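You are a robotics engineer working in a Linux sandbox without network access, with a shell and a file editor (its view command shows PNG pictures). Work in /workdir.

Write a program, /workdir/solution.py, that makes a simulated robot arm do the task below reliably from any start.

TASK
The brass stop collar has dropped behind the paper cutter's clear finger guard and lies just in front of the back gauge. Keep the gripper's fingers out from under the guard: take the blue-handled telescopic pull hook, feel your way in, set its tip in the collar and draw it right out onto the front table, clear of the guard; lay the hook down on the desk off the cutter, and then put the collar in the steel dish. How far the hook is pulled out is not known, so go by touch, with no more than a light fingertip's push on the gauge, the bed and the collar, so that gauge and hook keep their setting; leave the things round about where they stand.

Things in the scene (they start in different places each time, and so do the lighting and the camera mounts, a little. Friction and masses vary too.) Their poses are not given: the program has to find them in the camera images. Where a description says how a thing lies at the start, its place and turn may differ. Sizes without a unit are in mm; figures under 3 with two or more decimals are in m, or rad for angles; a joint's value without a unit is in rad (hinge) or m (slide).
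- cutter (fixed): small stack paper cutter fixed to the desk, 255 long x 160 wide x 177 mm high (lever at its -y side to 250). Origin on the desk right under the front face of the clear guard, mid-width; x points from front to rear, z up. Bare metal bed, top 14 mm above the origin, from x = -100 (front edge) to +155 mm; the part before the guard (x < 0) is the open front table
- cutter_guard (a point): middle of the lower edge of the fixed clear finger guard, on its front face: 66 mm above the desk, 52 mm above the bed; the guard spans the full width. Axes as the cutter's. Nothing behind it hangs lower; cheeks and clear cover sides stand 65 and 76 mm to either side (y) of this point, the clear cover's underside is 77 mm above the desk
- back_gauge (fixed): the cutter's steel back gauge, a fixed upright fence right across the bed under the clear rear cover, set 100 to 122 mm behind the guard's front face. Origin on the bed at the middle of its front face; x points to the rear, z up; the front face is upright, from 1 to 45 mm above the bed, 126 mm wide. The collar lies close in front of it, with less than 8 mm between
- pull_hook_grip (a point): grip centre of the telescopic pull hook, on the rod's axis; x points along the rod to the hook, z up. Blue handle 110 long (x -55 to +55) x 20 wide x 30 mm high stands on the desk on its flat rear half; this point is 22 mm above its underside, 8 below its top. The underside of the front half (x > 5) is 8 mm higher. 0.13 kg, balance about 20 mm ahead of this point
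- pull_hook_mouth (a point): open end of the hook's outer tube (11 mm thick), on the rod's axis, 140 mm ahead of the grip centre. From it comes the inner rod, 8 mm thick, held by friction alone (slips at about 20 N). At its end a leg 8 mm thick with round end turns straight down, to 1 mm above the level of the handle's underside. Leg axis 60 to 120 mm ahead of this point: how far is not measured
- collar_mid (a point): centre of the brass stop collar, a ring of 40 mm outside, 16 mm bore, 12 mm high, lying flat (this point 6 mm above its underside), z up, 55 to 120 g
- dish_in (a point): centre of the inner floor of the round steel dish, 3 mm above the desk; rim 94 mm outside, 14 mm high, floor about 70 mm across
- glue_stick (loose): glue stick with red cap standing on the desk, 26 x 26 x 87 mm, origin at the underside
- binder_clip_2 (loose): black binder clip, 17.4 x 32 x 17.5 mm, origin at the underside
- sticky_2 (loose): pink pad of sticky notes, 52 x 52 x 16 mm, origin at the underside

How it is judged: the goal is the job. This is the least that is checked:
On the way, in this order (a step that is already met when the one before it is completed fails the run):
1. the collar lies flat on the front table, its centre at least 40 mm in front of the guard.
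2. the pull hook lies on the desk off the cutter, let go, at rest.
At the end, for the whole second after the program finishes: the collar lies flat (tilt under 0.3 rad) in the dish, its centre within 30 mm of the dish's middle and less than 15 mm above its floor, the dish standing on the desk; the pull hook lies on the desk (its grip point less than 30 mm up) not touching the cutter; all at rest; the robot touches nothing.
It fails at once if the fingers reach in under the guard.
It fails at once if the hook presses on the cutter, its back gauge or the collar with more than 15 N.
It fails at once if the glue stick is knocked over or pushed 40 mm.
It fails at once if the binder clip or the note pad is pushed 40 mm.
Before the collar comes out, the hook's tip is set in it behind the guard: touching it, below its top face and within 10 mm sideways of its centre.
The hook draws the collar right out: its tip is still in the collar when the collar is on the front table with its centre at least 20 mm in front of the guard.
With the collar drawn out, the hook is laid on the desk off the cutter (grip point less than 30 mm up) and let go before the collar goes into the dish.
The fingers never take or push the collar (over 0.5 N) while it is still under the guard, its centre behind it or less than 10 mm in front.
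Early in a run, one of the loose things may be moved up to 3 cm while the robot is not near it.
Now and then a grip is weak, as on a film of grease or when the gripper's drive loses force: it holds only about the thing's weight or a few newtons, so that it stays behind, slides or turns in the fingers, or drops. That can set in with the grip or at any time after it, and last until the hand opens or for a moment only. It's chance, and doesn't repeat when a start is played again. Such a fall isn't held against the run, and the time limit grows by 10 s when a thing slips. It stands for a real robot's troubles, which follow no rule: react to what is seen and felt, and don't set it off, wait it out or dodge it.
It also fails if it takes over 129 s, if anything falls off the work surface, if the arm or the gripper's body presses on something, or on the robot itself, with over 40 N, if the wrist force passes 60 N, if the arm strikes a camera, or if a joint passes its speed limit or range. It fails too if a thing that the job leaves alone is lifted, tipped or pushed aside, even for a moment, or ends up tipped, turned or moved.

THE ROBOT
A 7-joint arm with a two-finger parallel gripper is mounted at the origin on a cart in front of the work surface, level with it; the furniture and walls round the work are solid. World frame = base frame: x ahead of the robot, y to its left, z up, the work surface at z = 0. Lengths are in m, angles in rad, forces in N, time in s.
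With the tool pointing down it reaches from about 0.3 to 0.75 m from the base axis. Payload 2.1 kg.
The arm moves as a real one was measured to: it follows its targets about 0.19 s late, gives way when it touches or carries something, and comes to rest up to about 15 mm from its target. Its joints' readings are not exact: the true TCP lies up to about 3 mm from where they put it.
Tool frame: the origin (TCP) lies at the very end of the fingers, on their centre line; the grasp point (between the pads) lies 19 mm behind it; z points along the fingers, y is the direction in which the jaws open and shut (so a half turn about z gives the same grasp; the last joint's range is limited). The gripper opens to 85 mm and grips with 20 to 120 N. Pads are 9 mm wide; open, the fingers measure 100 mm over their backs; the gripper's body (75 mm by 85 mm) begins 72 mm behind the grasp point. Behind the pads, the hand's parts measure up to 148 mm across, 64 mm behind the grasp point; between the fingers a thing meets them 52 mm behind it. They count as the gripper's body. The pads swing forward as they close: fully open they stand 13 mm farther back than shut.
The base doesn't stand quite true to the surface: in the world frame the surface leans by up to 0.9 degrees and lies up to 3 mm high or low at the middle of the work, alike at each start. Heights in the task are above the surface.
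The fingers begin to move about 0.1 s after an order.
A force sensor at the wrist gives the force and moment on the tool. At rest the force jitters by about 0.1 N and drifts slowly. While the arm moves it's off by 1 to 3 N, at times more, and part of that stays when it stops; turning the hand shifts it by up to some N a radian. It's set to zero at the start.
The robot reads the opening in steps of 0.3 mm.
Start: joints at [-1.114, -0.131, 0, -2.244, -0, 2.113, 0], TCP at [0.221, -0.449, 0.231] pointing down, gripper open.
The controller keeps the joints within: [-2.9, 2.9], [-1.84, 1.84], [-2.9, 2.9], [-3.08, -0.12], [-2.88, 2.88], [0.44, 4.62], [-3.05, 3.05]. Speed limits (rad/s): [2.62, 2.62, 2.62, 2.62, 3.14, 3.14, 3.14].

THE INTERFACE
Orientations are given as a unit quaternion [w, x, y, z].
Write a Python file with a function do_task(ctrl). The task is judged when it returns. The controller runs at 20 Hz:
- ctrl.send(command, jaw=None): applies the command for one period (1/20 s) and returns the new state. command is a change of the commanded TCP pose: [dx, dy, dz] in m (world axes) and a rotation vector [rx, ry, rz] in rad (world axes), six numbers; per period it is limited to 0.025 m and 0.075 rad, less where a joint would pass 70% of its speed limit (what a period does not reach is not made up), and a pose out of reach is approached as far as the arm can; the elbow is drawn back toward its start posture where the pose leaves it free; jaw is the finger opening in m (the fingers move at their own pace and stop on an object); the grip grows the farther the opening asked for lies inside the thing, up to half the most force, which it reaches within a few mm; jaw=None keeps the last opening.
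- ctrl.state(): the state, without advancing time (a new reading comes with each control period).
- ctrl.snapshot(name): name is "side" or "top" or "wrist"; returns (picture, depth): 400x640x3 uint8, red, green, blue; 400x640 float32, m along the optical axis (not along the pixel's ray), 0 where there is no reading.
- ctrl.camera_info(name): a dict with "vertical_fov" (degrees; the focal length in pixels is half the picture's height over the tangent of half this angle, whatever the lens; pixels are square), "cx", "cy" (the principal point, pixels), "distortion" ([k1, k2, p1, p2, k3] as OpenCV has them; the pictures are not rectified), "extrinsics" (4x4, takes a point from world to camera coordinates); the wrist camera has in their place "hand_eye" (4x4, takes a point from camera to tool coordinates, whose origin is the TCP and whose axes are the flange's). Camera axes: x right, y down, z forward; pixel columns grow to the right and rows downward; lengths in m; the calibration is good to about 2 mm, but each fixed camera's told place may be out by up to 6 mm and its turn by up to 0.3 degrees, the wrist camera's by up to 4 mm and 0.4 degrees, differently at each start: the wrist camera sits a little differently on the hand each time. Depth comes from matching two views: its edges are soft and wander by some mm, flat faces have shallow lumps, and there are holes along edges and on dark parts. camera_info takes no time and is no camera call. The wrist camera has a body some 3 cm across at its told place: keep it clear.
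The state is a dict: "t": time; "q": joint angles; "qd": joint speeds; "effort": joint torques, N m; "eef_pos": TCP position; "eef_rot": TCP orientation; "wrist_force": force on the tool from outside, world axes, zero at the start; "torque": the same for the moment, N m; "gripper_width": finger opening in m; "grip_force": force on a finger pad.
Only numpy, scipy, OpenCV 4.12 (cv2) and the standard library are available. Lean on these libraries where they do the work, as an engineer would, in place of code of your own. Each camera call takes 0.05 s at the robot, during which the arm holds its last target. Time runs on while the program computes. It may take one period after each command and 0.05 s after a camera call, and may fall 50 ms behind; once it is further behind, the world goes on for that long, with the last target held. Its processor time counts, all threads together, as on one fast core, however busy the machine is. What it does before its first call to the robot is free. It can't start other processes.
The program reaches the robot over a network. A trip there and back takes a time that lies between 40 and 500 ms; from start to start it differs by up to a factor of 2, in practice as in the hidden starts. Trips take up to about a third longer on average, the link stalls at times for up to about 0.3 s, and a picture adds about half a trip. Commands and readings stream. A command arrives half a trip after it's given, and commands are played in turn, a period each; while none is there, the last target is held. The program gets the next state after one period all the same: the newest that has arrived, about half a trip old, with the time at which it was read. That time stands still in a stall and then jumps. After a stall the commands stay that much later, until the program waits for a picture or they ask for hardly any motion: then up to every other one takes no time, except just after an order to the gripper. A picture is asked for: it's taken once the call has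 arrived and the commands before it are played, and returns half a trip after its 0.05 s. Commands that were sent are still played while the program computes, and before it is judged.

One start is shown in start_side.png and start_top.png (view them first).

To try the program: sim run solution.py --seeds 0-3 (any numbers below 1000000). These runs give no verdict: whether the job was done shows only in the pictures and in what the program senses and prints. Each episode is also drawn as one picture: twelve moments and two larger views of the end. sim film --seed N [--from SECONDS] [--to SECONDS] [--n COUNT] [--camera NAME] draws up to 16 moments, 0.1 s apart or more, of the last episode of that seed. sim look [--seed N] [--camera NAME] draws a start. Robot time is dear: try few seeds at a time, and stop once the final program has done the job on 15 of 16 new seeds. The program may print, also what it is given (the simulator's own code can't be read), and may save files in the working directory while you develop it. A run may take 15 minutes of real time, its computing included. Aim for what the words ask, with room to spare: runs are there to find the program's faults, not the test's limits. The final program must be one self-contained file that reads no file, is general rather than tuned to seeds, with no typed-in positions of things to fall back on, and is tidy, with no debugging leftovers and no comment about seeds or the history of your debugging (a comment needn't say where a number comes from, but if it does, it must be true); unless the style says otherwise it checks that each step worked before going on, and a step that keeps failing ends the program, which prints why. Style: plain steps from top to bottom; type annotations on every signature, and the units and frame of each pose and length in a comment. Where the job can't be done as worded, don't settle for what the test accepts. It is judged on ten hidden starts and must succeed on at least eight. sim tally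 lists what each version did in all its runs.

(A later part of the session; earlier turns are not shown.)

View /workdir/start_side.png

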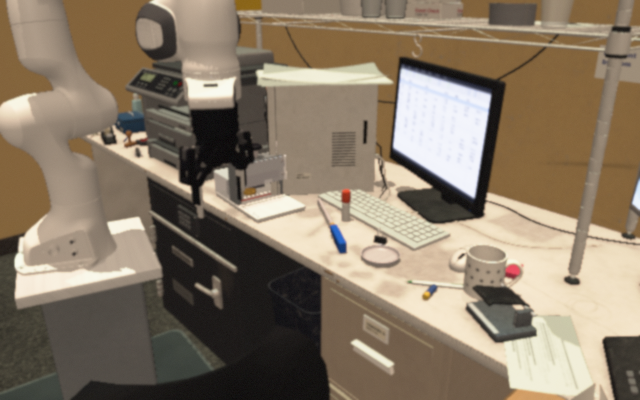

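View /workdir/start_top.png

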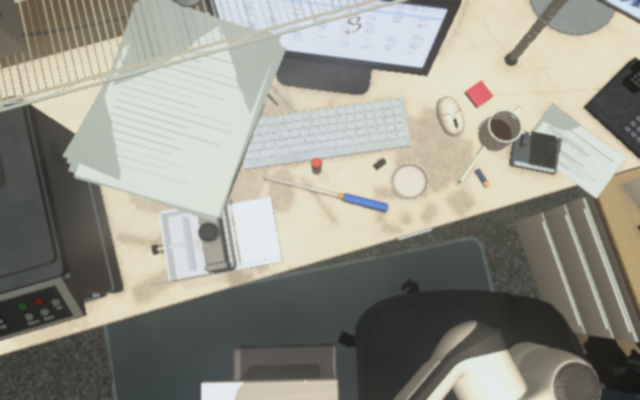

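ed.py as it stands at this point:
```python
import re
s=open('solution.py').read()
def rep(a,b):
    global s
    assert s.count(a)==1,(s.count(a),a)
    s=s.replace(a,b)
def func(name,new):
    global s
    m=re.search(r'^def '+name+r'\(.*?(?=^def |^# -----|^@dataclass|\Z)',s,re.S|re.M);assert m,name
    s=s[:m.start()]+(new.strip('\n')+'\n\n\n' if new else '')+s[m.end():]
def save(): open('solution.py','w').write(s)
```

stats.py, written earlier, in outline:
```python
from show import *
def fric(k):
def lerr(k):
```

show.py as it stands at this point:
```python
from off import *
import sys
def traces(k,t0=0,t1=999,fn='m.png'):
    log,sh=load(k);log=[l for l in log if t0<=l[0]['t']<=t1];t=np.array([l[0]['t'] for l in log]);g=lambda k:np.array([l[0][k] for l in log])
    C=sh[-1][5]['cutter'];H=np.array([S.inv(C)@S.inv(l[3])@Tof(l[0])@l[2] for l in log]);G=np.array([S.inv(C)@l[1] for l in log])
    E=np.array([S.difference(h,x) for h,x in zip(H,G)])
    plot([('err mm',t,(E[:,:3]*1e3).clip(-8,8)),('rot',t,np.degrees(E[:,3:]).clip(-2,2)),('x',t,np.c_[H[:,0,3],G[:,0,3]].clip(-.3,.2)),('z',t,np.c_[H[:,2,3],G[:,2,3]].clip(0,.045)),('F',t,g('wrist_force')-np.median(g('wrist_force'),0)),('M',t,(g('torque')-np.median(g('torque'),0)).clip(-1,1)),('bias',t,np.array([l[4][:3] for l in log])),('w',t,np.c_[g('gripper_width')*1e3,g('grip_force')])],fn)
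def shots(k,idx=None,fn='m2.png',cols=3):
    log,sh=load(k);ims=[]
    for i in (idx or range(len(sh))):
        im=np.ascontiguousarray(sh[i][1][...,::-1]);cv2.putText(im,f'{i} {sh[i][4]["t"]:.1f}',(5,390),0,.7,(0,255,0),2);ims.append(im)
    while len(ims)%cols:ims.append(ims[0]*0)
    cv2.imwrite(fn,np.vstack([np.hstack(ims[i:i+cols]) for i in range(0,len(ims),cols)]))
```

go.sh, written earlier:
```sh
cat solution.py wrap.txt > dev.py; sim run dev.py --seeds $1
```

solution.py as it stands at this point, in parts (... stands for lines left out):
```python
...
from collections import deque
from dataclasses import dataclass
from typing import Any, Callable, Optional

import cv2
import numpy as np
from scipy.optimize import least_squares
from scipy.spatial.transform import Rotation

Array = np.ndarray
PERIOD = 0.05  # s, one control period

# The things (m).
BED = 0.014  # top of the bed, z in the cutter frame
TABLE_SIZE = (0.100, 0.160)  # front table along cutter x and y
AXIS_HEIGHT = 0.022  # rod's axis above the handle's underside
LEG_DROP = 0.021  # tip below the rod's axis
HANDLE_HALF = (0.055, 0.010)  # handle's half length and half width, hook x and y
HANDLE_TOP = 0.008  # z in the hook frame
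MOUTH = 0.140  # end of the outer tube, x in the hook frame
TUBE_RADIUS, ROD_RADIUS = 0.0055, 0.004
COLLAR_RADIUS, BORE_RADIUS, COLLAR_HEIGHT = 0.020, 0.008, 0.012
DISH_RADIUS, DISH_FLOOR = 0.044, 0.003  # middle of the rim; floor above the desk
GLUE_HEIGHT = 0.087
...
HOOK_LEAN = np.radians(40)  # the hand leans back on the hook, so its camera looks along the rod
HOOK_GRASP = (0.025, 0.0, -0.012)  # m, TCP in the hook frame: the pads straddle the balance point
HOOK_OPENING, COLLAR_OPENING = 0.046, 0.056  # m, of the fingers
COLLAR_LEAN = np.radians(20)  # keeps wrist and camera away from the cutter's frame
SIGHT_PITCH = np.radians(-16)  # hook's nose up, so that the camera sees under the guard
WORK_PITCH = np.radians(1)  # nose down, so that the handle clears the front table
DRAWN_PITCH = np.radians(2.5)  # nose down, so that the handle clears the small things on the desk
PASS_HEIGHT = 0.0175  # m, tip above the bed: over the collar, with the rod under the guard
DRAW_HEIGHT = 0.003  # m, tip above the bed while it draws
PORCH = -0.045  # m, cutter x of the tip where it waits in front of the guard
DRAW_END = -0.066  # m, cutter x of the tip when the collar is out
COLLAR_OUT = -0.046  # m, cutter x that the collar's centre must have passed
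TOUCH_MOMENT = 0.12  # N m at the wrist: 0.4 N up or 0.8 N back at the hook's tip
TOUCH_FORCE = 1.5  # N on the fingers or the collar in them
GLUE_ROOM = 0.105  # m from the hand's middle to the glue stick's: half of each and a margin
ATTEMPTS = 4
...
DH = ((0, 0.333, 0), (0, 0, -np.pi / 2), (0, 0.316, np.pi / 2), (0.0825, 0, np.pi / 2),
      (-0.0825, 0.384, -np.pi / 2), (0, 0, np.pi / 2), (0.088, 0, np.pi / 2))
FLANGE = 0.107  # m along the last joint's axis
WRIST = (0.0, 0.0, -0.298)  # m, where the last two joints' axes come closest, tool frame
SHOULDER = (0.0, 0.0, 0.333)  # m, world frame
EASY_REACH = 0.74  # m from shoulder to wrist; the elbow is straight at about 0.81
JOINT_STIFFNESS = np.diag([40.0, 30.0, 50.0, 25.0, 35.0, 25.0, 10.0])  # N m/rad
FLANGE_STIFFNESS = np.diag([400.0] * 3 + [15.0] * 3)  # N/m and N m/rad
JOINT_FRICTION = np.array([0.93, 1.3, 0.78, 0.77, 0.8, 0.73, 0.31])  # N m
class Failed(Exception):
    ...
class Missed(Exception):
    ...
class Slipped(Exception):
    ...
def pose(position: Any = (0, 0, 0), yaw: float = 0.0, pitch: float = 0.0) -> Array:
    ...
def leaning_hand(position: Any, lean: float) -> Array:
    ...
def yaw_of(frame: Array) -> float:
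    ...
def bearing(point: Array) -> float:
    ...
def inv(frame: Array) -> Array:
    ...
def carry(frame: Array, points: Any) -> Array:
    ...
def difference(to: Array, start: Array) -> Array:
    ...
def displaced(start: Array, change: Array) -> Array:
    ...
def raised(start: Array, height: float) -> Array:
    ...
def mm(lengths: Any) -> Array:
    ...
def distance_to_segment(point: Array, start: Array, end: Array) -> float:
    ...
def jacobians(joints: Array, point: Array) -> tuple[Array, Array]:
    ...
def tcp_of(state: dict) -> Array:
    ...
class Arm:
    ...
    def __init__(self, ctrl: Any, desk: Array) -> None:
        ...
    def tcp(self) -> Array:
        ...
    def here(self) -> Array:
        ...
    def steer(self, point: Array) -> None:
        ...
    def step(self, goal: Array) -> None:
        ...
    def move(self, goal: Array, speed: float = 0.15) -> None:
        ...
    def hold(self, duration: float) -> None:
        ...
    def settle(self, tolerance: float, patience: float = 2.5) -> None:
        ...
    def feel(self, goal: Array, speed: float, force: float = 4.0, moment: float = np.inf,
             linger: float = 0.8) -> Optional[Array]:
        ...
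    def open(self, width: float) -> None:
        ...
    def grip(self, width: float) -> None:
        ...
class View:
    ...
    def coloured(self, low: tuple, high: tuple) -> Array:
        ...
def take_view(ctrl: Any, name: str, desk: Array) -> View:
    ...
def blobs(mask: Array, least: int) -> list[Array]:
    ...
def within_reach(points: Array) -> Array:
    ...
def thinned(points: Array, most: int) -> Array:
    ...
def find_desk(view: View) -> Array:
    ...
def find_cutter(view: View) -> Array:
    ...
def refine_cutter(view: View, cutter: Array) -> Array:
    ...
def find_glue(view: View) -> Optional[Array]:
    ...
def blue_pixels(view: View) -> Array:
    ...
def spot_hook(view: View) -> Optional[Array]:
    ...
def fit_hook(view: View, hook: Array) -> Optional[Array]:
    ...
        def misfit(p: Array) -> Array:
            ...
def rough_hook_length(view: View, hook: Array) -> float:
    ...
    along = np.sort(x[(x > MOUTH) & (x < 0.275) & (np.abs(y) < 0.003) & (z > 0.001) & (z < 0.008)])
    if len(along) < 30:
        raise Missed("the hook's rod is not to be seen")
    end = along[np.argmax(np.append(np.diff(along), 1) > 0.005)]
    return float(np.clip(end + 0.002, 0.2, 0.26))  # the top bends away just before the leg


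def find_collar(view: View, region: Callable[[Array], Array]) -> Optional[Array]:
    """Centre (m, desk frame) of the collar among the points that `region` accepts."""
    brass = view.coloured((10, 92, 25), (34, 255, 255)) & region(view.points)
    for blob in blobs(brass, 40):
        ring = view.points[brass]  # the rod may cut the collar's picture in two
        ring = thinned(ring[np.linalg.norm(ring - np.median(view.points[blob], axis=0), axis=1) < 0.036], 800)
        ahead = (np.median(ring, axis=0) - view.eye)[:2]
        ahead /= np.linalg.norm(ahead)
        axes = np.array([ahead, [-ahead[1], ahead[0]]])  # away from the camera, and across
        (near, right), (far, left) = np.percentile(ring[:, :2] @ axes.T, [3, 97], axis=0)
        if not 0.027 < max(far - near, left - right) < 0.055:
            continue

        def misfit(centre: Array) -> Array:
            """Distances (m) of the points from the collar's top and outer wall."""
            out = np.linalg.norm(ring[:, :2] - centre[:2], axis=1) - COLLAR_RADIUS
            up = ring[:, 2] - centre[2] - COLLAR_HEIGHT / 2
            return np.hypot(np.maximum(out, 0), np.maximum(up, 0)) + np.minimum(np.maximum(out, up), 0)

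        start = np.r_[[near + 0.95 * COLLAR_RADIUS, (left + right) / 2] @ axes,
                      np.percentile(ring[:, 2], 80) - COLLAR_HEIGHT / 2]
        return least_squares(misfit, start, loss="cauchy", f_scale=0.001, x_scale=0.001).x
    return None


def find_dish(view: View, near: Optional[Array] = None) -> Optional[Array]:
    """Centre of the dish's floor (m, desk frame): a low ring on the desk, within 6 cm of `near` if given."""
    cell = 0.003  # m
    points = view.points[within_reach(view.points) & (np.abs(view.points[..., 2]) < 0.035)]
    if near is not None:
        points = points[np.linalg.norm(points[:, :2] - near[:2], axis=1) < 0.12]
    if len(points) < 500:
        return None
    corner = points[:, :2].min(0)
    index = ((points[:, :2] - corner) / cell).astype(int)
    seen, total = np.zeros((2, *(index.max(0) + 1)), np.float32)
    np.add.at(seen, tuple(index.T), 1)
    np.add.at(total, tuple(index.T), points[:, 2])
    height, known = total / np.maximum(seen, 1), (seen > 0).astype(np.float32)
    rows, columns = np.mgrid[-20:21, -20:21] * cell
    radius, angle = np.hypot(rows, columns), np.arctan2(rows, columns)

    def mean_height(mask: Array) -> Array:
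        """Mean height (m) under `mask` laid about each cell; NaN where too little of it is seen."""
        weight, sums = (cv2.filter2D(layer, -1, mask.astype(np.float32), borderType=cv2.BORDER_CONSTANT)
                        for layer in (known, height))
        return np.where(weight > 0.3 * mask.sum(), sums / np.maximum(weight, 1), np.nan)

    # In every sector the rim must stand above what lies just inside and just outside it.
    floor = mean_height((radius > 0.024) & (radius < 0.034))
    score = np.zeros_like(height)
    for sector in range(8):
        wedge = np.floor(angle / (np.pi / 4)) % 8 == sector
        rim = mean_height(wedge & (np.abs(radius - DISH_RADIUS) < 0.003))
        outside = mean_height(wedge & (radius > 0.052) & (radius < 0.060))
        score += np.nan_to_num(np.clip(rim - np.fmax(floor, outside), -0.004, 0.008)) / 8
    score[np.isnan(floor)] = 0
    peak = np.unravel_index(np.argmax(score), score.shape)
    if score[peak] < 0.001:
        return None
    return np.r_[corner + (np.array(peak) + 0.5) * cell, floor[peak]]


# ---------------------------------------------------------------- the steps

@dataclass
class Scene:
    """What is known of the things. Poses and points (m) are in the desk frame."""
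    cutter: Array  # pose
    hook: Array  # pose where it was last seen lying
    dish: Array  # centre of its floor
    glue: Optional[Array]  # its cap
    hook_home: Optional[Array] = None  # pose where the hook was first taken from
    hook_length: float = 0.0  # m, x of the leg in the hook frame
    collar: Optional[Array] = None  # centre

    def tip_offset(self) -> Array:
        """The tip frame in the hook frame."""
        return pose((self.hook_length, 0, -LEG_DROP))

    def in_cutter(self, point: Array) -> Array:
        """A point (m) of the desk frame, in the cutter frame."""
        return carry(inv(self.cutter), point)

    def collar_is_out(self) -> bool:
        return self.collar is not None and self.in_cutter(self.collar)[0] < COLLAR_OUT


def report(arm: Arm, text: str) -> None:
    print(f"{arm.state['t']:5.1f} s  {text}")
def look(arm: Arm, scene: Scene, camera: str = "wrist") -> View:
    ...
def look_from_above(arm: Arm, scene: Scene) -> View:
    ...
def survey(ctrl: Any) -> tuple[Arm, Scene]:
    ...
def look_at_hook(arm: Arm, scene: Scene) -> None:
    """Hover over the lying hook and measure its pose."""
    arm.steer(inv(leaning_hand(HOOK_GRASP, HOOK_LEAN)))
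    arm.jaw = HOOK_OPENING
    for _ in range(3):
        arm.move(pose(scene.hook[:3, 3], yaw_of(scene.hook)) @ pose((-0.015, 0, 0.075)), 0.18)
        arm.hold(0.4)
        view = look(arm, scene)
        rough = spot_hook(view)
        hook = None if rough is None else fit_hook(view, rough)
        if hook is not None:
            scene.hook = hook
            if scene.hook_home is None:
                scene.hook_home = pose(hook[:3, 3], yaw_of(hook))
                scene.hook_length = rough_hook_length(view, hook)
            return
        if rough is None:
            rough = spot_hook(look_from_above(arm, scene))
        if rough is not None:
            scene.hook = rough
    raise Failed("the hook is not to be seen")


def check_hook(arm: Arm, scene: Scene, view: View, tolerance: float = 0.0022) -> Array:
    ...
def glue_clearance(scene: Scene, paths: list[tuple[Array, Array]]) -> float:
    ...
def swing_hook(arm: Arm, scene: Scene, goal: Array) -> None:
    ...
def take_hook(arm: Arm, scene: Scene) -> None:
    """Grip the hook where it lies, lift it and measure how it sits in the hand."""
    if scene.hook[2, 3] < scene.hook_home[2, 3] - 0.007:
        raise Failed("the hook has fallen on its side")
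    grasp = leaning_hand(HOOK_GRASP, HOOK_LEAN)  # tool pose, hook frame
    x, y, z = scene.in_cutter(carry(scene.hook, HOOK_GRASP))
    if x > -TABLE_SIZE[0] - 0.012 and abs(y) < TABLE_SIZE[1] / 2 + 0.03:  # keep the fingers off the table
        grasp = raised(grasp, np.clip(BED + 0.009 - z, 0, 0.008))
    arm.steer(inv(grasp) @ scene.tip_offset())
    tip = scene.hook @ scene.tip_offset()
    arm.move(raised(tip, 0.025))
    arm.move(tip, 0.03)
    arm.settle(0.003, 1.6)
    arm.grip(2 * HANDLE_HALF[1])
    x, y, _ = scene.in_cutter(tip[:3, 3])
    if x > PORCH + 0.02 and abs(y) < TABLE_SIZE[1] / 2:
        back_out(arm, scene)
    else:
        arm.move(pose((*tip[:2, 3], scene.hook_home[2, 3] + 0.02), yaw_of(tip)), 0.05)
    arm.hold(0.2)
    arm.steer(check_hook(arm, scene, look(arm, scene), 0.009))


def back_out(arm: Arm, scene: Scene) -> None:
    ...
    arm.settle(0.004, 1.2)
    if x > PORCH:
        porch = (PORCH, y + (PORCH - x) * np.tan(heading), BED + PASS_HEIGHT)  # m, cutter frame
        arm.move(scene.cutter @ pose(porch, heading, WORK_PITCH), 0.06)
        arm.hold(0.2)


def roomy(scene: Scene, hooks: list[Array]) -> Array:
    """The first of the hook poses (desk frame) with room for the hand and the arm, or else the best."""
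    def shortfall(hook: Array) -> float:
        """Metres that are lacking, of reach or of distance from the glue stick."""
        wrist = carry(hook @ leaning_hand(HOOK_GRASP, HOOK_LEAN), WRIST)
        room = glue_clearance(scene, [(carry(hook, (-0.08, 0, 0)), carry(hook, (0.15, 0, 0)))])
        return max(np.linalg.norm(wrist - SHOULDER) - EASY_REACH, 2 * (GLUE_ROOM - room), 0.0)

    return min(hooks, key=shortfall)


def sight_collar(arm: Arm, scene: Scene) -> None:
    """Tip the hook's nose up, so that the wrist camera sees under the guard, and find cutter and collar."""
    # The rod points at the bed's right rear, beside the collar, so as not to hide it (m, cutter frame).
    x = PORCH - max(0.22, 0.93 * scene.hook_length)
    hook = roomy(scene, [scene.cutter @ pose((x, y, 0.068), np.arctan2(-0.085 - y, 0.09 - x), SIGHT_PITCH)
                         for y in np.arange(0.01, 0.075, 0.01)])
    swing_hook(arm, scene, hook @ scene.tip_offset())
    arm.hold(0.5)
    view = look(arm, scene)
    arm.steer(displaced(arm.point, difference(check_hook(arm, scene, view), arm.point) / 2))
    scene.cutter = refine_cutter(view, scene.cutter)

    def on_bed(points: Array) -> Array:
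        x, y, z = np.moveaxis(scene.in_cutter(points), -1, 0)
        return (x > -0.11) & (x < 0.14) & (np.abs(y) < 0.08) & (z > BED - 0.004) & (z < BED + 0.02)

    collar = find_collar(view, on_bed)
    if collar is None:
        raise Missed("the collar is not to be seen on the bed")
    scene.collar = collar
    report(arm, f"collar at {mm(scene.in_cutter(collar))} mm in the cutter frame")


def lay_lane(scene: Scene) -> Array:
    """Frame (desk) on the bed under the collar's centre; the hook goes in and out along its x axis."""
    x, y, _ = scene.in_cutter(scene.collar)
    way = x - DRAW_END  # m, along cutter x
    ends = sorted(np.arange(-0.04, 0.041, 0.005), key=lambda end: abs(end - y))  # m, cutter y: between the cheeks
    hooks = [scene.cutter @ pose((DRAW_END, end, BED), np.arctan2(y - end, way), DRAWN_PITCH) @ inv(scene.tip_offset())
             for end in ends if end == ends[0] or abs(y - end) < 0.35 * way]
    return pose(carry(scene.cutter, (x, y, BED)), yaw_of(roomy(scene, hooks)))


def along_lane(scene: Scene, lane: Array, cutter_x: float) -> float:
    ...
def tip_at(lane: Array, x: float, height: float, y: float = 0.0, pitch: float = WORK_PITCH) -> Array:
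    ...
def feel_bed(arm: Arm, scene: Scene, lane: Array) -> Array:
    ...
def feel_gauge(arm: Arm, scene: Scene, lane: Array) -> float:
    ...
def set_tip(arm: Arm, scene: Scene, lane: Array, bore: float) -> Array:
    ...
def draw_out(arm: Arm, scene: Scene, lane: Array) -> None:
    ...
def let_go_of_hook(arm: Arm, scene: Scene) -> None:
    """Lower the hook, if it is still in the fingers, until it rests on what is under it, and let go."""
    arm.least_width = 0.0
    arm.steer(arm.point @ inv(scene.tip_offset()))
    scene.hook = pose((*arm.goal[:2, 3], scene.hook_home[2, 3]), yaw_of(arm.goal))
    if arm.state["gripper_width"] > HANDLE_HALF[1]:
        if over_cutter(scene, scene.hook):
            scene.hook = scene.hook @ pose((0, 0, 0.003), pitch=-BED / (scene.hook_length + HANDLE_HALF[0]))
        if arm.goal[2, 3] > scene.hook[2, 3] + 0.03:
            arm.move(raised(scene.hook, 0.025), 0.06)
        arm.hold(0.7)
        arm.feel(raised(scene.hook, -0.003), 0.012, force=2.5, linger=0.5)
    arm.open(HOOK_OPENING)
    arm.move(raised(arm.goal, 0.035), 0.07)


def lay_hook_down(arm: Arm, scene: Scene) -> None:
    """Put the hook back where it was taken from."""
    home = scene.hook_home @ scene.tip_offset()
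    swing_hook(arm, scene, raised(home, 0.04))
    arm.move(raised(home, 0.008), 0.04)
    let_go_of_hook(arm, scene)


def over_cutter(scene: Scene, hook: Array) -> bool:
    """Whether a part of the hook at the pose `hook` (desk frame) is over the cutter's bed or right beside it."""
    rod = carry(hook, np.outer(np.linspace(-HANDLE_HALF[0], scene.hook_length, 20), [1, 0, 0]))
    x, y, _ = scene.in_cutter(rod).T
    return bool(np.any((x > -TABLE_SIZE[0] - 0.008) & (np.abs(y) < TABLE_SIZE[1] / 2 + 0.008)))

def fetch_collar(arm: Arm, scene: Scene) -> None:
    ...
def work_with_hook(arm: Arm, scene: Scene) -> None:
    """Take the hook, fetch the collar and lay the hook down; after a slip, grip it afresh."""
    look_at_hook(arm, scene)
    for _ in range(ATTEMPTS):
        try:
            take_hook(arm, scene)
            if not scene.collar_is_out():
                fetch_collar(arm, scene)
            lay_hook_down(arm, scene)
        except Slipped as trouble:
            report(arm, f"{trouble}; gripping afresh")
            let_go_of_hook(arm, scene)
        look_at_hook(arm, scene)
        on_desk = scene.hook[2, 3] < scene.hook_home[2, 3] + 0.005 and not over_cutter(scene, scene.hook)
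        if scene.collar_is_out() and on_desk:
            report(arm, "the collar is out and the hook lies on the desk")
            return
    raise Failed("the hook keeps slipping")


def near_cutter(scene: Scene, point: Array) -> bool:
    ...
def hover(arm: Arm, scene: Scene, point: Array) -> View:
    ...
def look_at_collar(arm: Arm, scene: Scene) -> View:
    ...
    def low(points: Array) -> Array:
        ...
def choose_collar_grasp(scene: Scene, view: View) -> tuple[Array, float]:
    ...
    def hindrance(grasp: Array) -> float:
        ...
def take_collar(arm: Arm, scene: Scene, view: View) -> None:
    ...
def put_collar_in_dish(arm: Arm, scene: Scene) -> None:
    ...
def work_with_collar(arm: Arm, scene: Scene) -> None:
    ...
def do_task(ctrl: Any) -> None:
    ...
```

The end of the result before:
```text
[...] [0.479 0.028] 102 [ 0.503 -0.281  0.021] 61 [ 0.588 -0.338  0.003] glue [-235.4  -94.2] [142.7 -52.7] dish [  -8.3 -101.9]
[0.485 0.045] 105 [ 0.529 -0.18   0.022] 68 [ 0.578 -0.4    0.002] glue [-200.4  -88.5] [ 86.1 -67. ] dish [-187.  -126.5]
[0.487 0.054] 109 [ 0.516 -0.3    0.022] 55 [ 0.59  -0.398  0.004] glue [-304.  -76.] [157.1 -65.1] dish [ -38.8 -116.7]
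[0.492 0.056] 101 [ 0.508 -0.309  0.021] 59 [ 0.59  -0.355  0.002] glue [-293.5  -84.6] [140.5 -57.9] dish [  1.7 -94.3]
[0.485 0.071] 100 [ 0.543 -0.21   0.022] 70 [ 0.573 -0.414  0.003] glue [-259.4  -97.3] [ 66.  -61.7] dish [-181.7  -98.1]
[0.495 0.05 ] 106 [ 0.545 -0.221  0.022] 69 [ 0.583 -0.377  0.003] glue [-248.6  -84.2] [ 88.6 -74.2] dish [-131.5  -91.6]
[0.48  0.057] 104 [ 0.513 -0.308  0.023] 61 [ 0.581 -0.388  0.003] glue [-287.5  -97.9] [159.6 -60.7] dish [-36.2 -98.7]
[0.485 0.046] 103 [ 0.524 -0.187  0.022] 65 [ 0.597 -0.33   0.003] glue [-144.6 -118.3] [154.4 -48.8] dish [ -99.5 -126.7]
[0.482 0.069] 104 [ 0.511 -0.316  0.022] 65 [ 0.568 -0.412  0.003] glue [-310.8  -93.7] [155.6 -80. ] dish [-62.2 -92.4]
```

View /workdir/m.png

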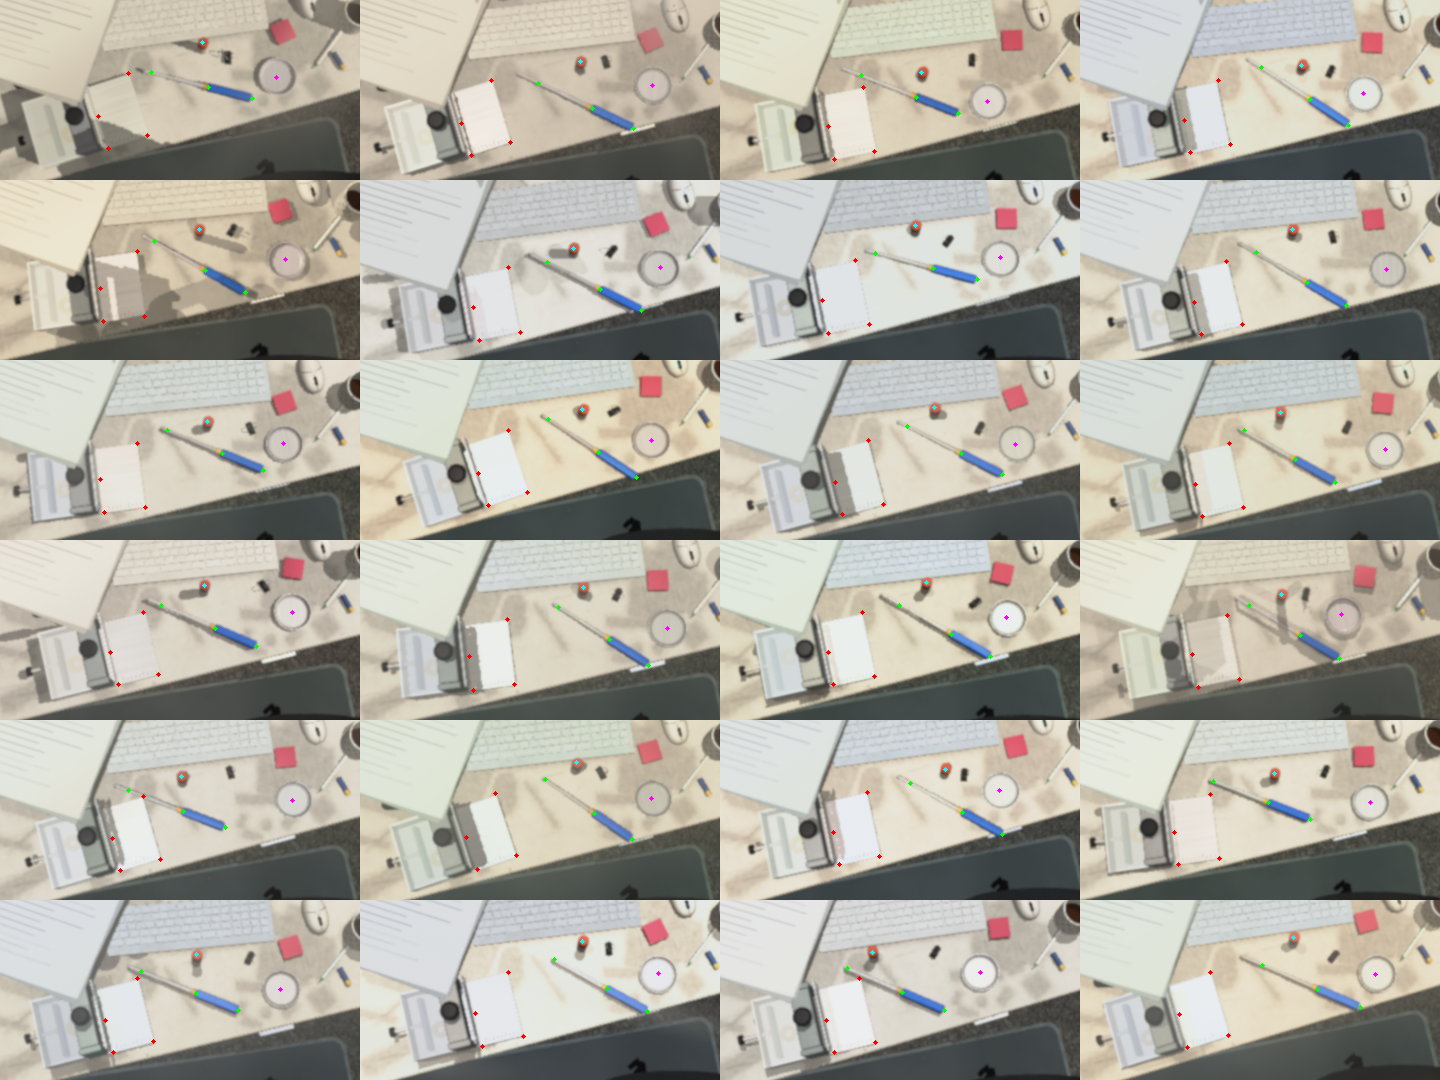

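```bash
cd /workdir; python3 - <<'E'
from ed import *
rep("from scipy.spatial.transform","from scipy.spatial import cKDTree\nfrom scipy.spatial.transform")
rep('''    collar: Optional[Array] = None  # centre
''','''    clutter: Optional[Array] = None  # points on the things that stood round it there
    collar: Optional[Array] = None  # centre
''')
rep('''                scene.hook_length = rough_hook_length(view, hook)
''','''                scene.hook_length = rough_hook_length(view, hook)
                scene.clutter = find_clutter(view, hook, scene.hook_length)
''')
rep('''def find_collar(''','''def find_clutter(view: View, hook: Array, length: float) -> Array:
    """Points (m, desk frame) on what stands round the hook, which lies at `hook` and is `length` (m) long."""
    points = view.points.reshape(-1, 3)
    x, y, z = carry(inv(hook), points).T
    near = (np.abs(x - 0.1) < 0.24) & (np.abs(y) < 0.1) & (z > 0.009 - AXIS_HEIGHT) & (z < 0.03)
    return thinned(points[near & ((np.abs(y) > 0.018) | (x > length + 0.03))], 5000)


def find_collar(''')
func('over_cutter','')
rep('''    def collar_is_out(self)''','''    def off_cutter(self, points: Array) -> Array:
        """Distance (m) of points (desk frame) from the cutter's bed, seen from above; negative over it."""
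        x, y, _ = self.in_cutter(points).T
        return np.maximum(-TABLE_SIZE[0] - x, np.abs(y) - TABLE_SIZE[1] / 2)

    def hook_axis(self, hook: Array) -> Array:
        """Points (m, desk frame) along the hook at the pose `hook`, from the handle's end to the leg."""
        return carry(hook, np.outer(np.linspace(-HANDLE_HALF[0], self.hook_length, 40), [1, 0, 0]))

    def collar_is_out(self)''')
rep("        if over_cutter(scene, scene.hook):\n","        if scene.off_cutter(scene.hook_axis(scene.hook)[-1]) < 0:  # the tip will rest on the bed\n")
func('lay_hook_down','''
def choose_resting_place(scene: Scene) -> Array:
    """Pose (desk frame) for the hook close to where it lay at first, but clear of the cutter and the rest."""
    clutter = cKDTree(scene.clutter[:, :2])

    def merit(hook: Array) -> float:
        """Room (m) round the hook, as far as it is needed, less a little for straying from the old place."""
        axis = scene.hook_axis(hook)
        room = min(scene.off_cutter(axis).min() - TUBE_RADIUS,
                   clutter.query(axis[:, :2], distance_upper_bound=0.04)[0].min() - HANDLE_HALF[1],
                   distance_to_segment(scene.dish, axis[0], axis[-1]) - DISH_RADIUS - 2 * HANDLE_HALF[1],
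                   glue_clearance(scene, [(axis[0], axis[-1])]) - 0.025)
        return min(room, 0.015) - 0.1 * np.linalg.norm(axis - scene.hook_axis(scene.hook_home), axis=1).mean()

    # The handle is only moved to its right, in from the desk's edge (m and rad, hook frame).
    return max((scene.hook_home @ pose((0, -right, 0), turn) for right in np.arange(0, 0.031, 0.005)
                for turn in np.radians([-6, -4, -2, 0, 2, 4])), key=merit)


def lay_hook_down(arm: Arm, scene: Scene) -> None:
    """Lay the hook on the desk, about where it was taken from."""
    tip = choose_resting_place(scene) @ scene.tip_offset()  # desk frame
    swing_hook(arm, scene, raised(tip, 0.04))
    arm.move(raised(tip, 0.009), 0.035)
    let_go_of_hook(arm, scene)
''')
rep('''        on_desk = scene.hook[2, 3] < scene.hook_home[2, 3] + 0.005 and not over_cutter(scene, scene.hook)
        if scene.collar_is_out() and on_desk:
            report(arm, "the collar is out and the hook lies on the desk")
''','''        on_desk = scene.hook[2, 3] < scene.hook_home[2, 3] + 0.005
        gap = scene.off_cutter(scene.hook_axis(scene.hook)).min()  # m
        if scene.collar_is_out() and on_desk and gap > 0.002:
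            report(arm, f"the hook lies on the desk, its axis {mm(gap)} mm off the cutter")
''')
rep('''def roomy(scene: Scene, hooks: list[Array]) -> Array:
    """The first of the hook poses (desk frame) with room for the hand and the arm, or else the best."""''','''def roomy(scene: Scene, hooks: list[Array], travel: float) -> Array:
    """The first of the hook poses (desk frame) with room for arm and hand, or else the best of them.

    The hand also needs room to go `travel` (m) forward from there.
    """''')
rep("carry(hook, (0.15, 0, 0))","carry(hook, (travel, 0, 0))")
rep("for y in np.arange(0.01, 0.075, 0.01)])","for y in np.arange(0.01, 0.075, 0.01)], 0.02)")
rep("yaw_of(roomy(scene, hooks))","yaw_of(roomy(scene, hooks, way + 0.02))")
rep('''    else:
        arm.move(pose((*tip[:2, 3], scene.hook_home[2, 3] + 0.02), yaw_of(tip)), 0.05)
''','''    else:
        arm.move(pose((*tip[:2, 3], scene.hook_home[2, 3] + 0.02), yaw_of(tip)), 0.05)
        if x > PORCH + 0.02:  # beside the cutter's frame: come back along the rod before swinging
            arm.move(arm.goal @ pose((PORCH - x, 0, 0)))
''')
save()
E
for s in $(seq 20 43); do sim look --seed $s --camera top | cut -d' ' -f2; done > looks.txt; python3 - <<'E'
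import cv2,numpy as np
ims=[]
for s,f in zip(range(20,44),open('/workdir/looks.txt').read().split()):
    im=cv2.imread(f)[120:300,140:500].copy();cv2.putText(im,str(s),(5,20),0,.7,(0,0,255),2);ims.append(im)
cv2.imwrite('/workdir/m.png',np.vstack([np.hstack(ims[i:i+4]) for i in range(0,24,4)]))
E
```

View /workdir/m.png

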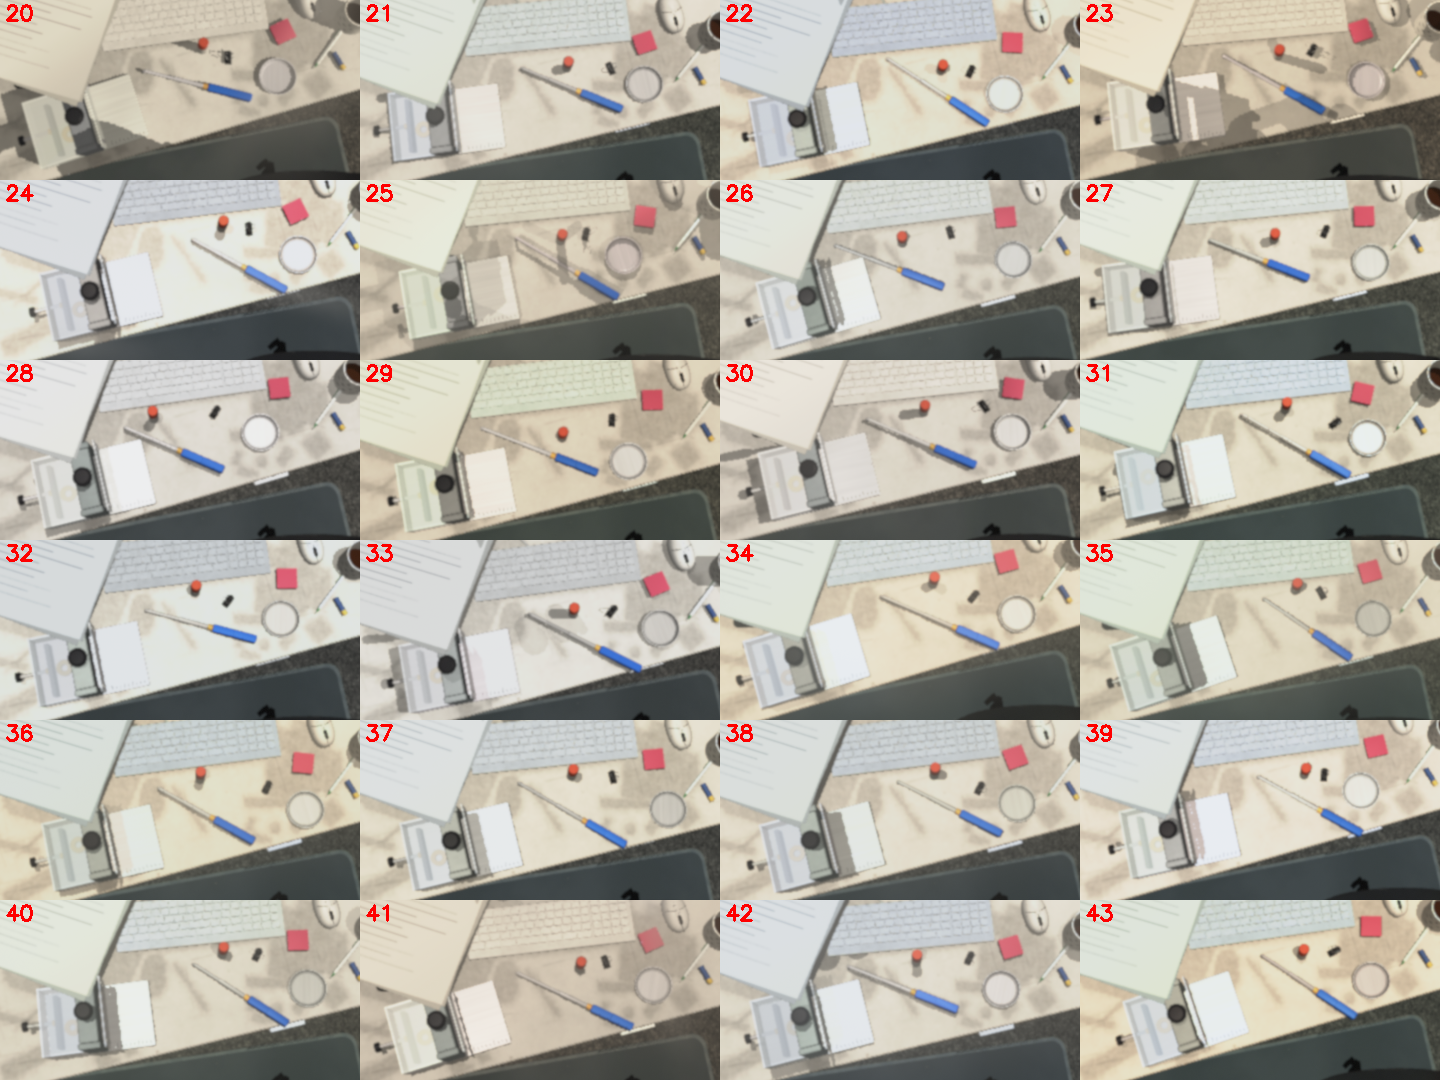

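```bash
cd /workdir; sh go.sh 26,28,29,41 || true; python3 -c "
from stats import *
for k in range(12,16): audit(k)"
```

```text
seed 26: ran (79.39 s, 1.24 s of it while the program computed)
  peaks (forces smoothed over 0.04 s; joint_speed as a share of its limit): {'wrist_N': 5.66, 'joint_speed': 0.32}
  printed:
     13.0 s  collar at [ 94.5 -16.7  19.4] mm in the cutter frame
     17.8 s  felt the bed -3.2 mm above where it was seen
     28.1 s  felt the gauge with the leg 17.5 mm behind the collar's centre
     35.4 s  the tip touched down at [-0.8  0.4 -0.7] mm from the bed under the collar's centre
     45.6 s  collar at [-60.4  12.4  18.6] mm in the cutter frame
     53.7 s  the hook lies on the desk, its axis 2.8 mm off the cutter
     62.1 s  the fingers touched down -1.2 mm above the collar's underside
     77.7 s  collar at [ 2.6 -0.4  5.8] mm from the middle of the dish's floor
     77.7 s  done
    d/r014_2455.pkl
seed 28: ran (94.55 s, 1.54 s of it while the program computed)
  peaks (forces smoothed over 0.04 s; joint_speed as a share of its limit): {'wrist_N': 6.6, 'joint_speed': 0.34}
  printed:
     12.4 s  collar at [97.5  9.6 20.6] mm in the cutter frame
     18.0 s  the hook gave way on the front table; gripping afresh
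     31.3 s  collar at [97.7  9.3 21.1] mm in the cutter frame
     36.1 s  felt the bed -4.5 mm above where it was seen
     46.2 s  felt the gauge with the leg 17.5 mm behind the collar's centre
     52.9 s  the tip touched down at [-0.6  0.  -0.4] mm from the bed under the collar's centre
     62.9 s  collar at [-61.5  10.4  18.9] mm in the cutter frame
     70.6 s  the hook lies on the desk, its axis 8.0 mm off the cutter
     78.3 s  the fingers touched down -0.2 mm above the collar's underside
     92.9 s  collar at [4.  4.9 5.3] mm from the middle of the dish's floor
     92.9 s  done
    d/r015_2459.pkl
seed 29: ran (77.37 s, 1.48 s of it while the program computed)
  peaks (forces smoothed over 0.04 s; joint_speed as a share of its limit): {'wrist_N': 5.83, 'joint_speed': 0.2}
  printed:
     14.7 s  collar at [ 77.6 -14.8  19.7] mm in the cutter frame
     19.2 s  felt the bed -2.2 mm above where it was seen
     28.6 s  felt the gauge with the leg 23.7 mm behind the collar's centre
     35.3 s  the tip touched down at [ 1.2  0.3 -0.7] mm from the bed under the collar's centre
     44.6 s  collar at [-64.7  11.   19.3] mm in the cutter frame
     53.9 s  the hook lies on the desk, its axis 30.5 mm off the cutter
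     62.3 s  the fingers touched down -0.3 mm above the collar's underside
     75.8 s  collar at [6.2 3.3 5.3] mm from the middle of the dish's floor
     75.8 s  done
    d/r013_2458.pkl
seed 41: ran (78.84 s, 1.27 s of it while the program computed)
  peaks (forces smoothed over 0.04 s; joint_speed as a share of its limit): {'wrist_N': 3.66, 'joint_speed': 0.19}
  printed:
     12.8 s  collar at [94.6 14.4 19.1] mm in the cutter frame
     17.4 s  felt the bed -2.7 mm above where it was seen
     27.6 s  felt the gauge with the leg 19.3 mm behind the collar's centre
     34.9 s  the tip touched down at [-0.5  0.4 -1.1] mm from the bed under the collar's centre
     45.0 s  collar at [-61.7  42.7  21.1] mm in the cutter frame
     53.0 s  the hook lies on the desk, its axis 52.8 mm off the cutter
     61.9 s  the fingers touched down -3.4 mm above the collar's underside
     77.2 s  collar at [ 4.4 -0.2  5.7] mm from the middle of the dish's floor
     77.2 s  done
    d/r012_2463.pkl
seed 26 drawn, picture: /workdir/pics/film_66_26.png
seed 28 drawn, picture: /workdir/pics/film_66_28.png
seed 29 drawn, picture: /workdir/pics/film_66_29.png
seed 41 drawn, picture: /workdir/pics/film_66_41.png
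4 run
12 weak  L 0.257 yaw 107 q4max -1.60 q7max 1.84 knuckle-glue 0.053 glue moved [  4.1 -12.2 -11.9] hook [-1.4  0.8 -0.3] dish [ 8.2 -1.4  7.1]
13 weak  L 0.255 yaw 101 q4max -1.71 q7max 1.72 knuckle-glue 0.049 glue moved [ -4.1 -13.  -12.4] hook [-2.7  0.2  0.4] dish [ 2.  -1.4  8.8]
14 weak  L 0.233 yaw 106 q4max -1.52 q7max 1.83 knuckle-glue 0.050 glue moved [  0.5 -12.4   1. ] hook [ 8.6 -5.9 -1.6] dish [ 5.4 -4.5  6.5]
15 weak [10.2 20.3] L 0.208 yaw 102 q4max -1.54 q7max 1.80 knuckle-glue 0.063 glue moved [-2.5 -9.6 -1.3] hook [-4.7  1.2 -1.7] dish [ 3.5 -1.4  3.3]
```

```bash
cd /workdir; python3 -c "
from show import *
traces(15,5,35)
log,sh=load(14);sc=S.Scene(**sh[-1][5]);shots(14,[1,2,3,8,9,10])
print('home gap',sc.off_cutter(sc.hook_axis(sc.hook_home)).min(), sc.in_cutter(sc.hook_axis(sc.hook_home)[-1]))
for i in (7,8):
  sc=S.Scene(**sh[i][5]);p=S.choose_resting_place(sc);print(S.difference(S.inv(sc.hook_home)@p,np.eye(4)),sc.off_cutter(sc.hook_axis(p)).min())
im=np.full((500,800,3),255,np.uint8)
f=lambda P:[(int((x+.15)*1600),int(250-y*1600)) for x,y,z in S.carry(S.inv(sc.hook_home),P)]
for q in f(sc.clutter):cv2.circle(im,q,1,(0,0,0),-1)
for h,c in ((sc.hook_home,(255,0,0)),(p,(0,160,0)),(sh[-1][5]['hook'],(0,0,255))):
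  for q in f(sc.hook_axis(h)):cv2.circle(im,q,2,c,-1)
cv2.polylines(im,[np.array(f(S.carry(sc.cutter,[(-.1,-.08,0),(-.1,.08,0),(.1,.08,0),(.1,-.08,0)])))],True,(200,0,200))
cv2.imwrite('m3.png',im)"
```

View /workdir/m.png

View /workdir/m2.png

View /workdir/m3.png

```text
home gap -0.01868709636329234 [-0.0325 -0.0979  0.0207]
[-0.     -0.015   0.      0.      0.     -0.1047] 0.0067680495182562
[-0.     -0.015   0.      0.      0.     -0.1047] 0.0055493340061613106
```

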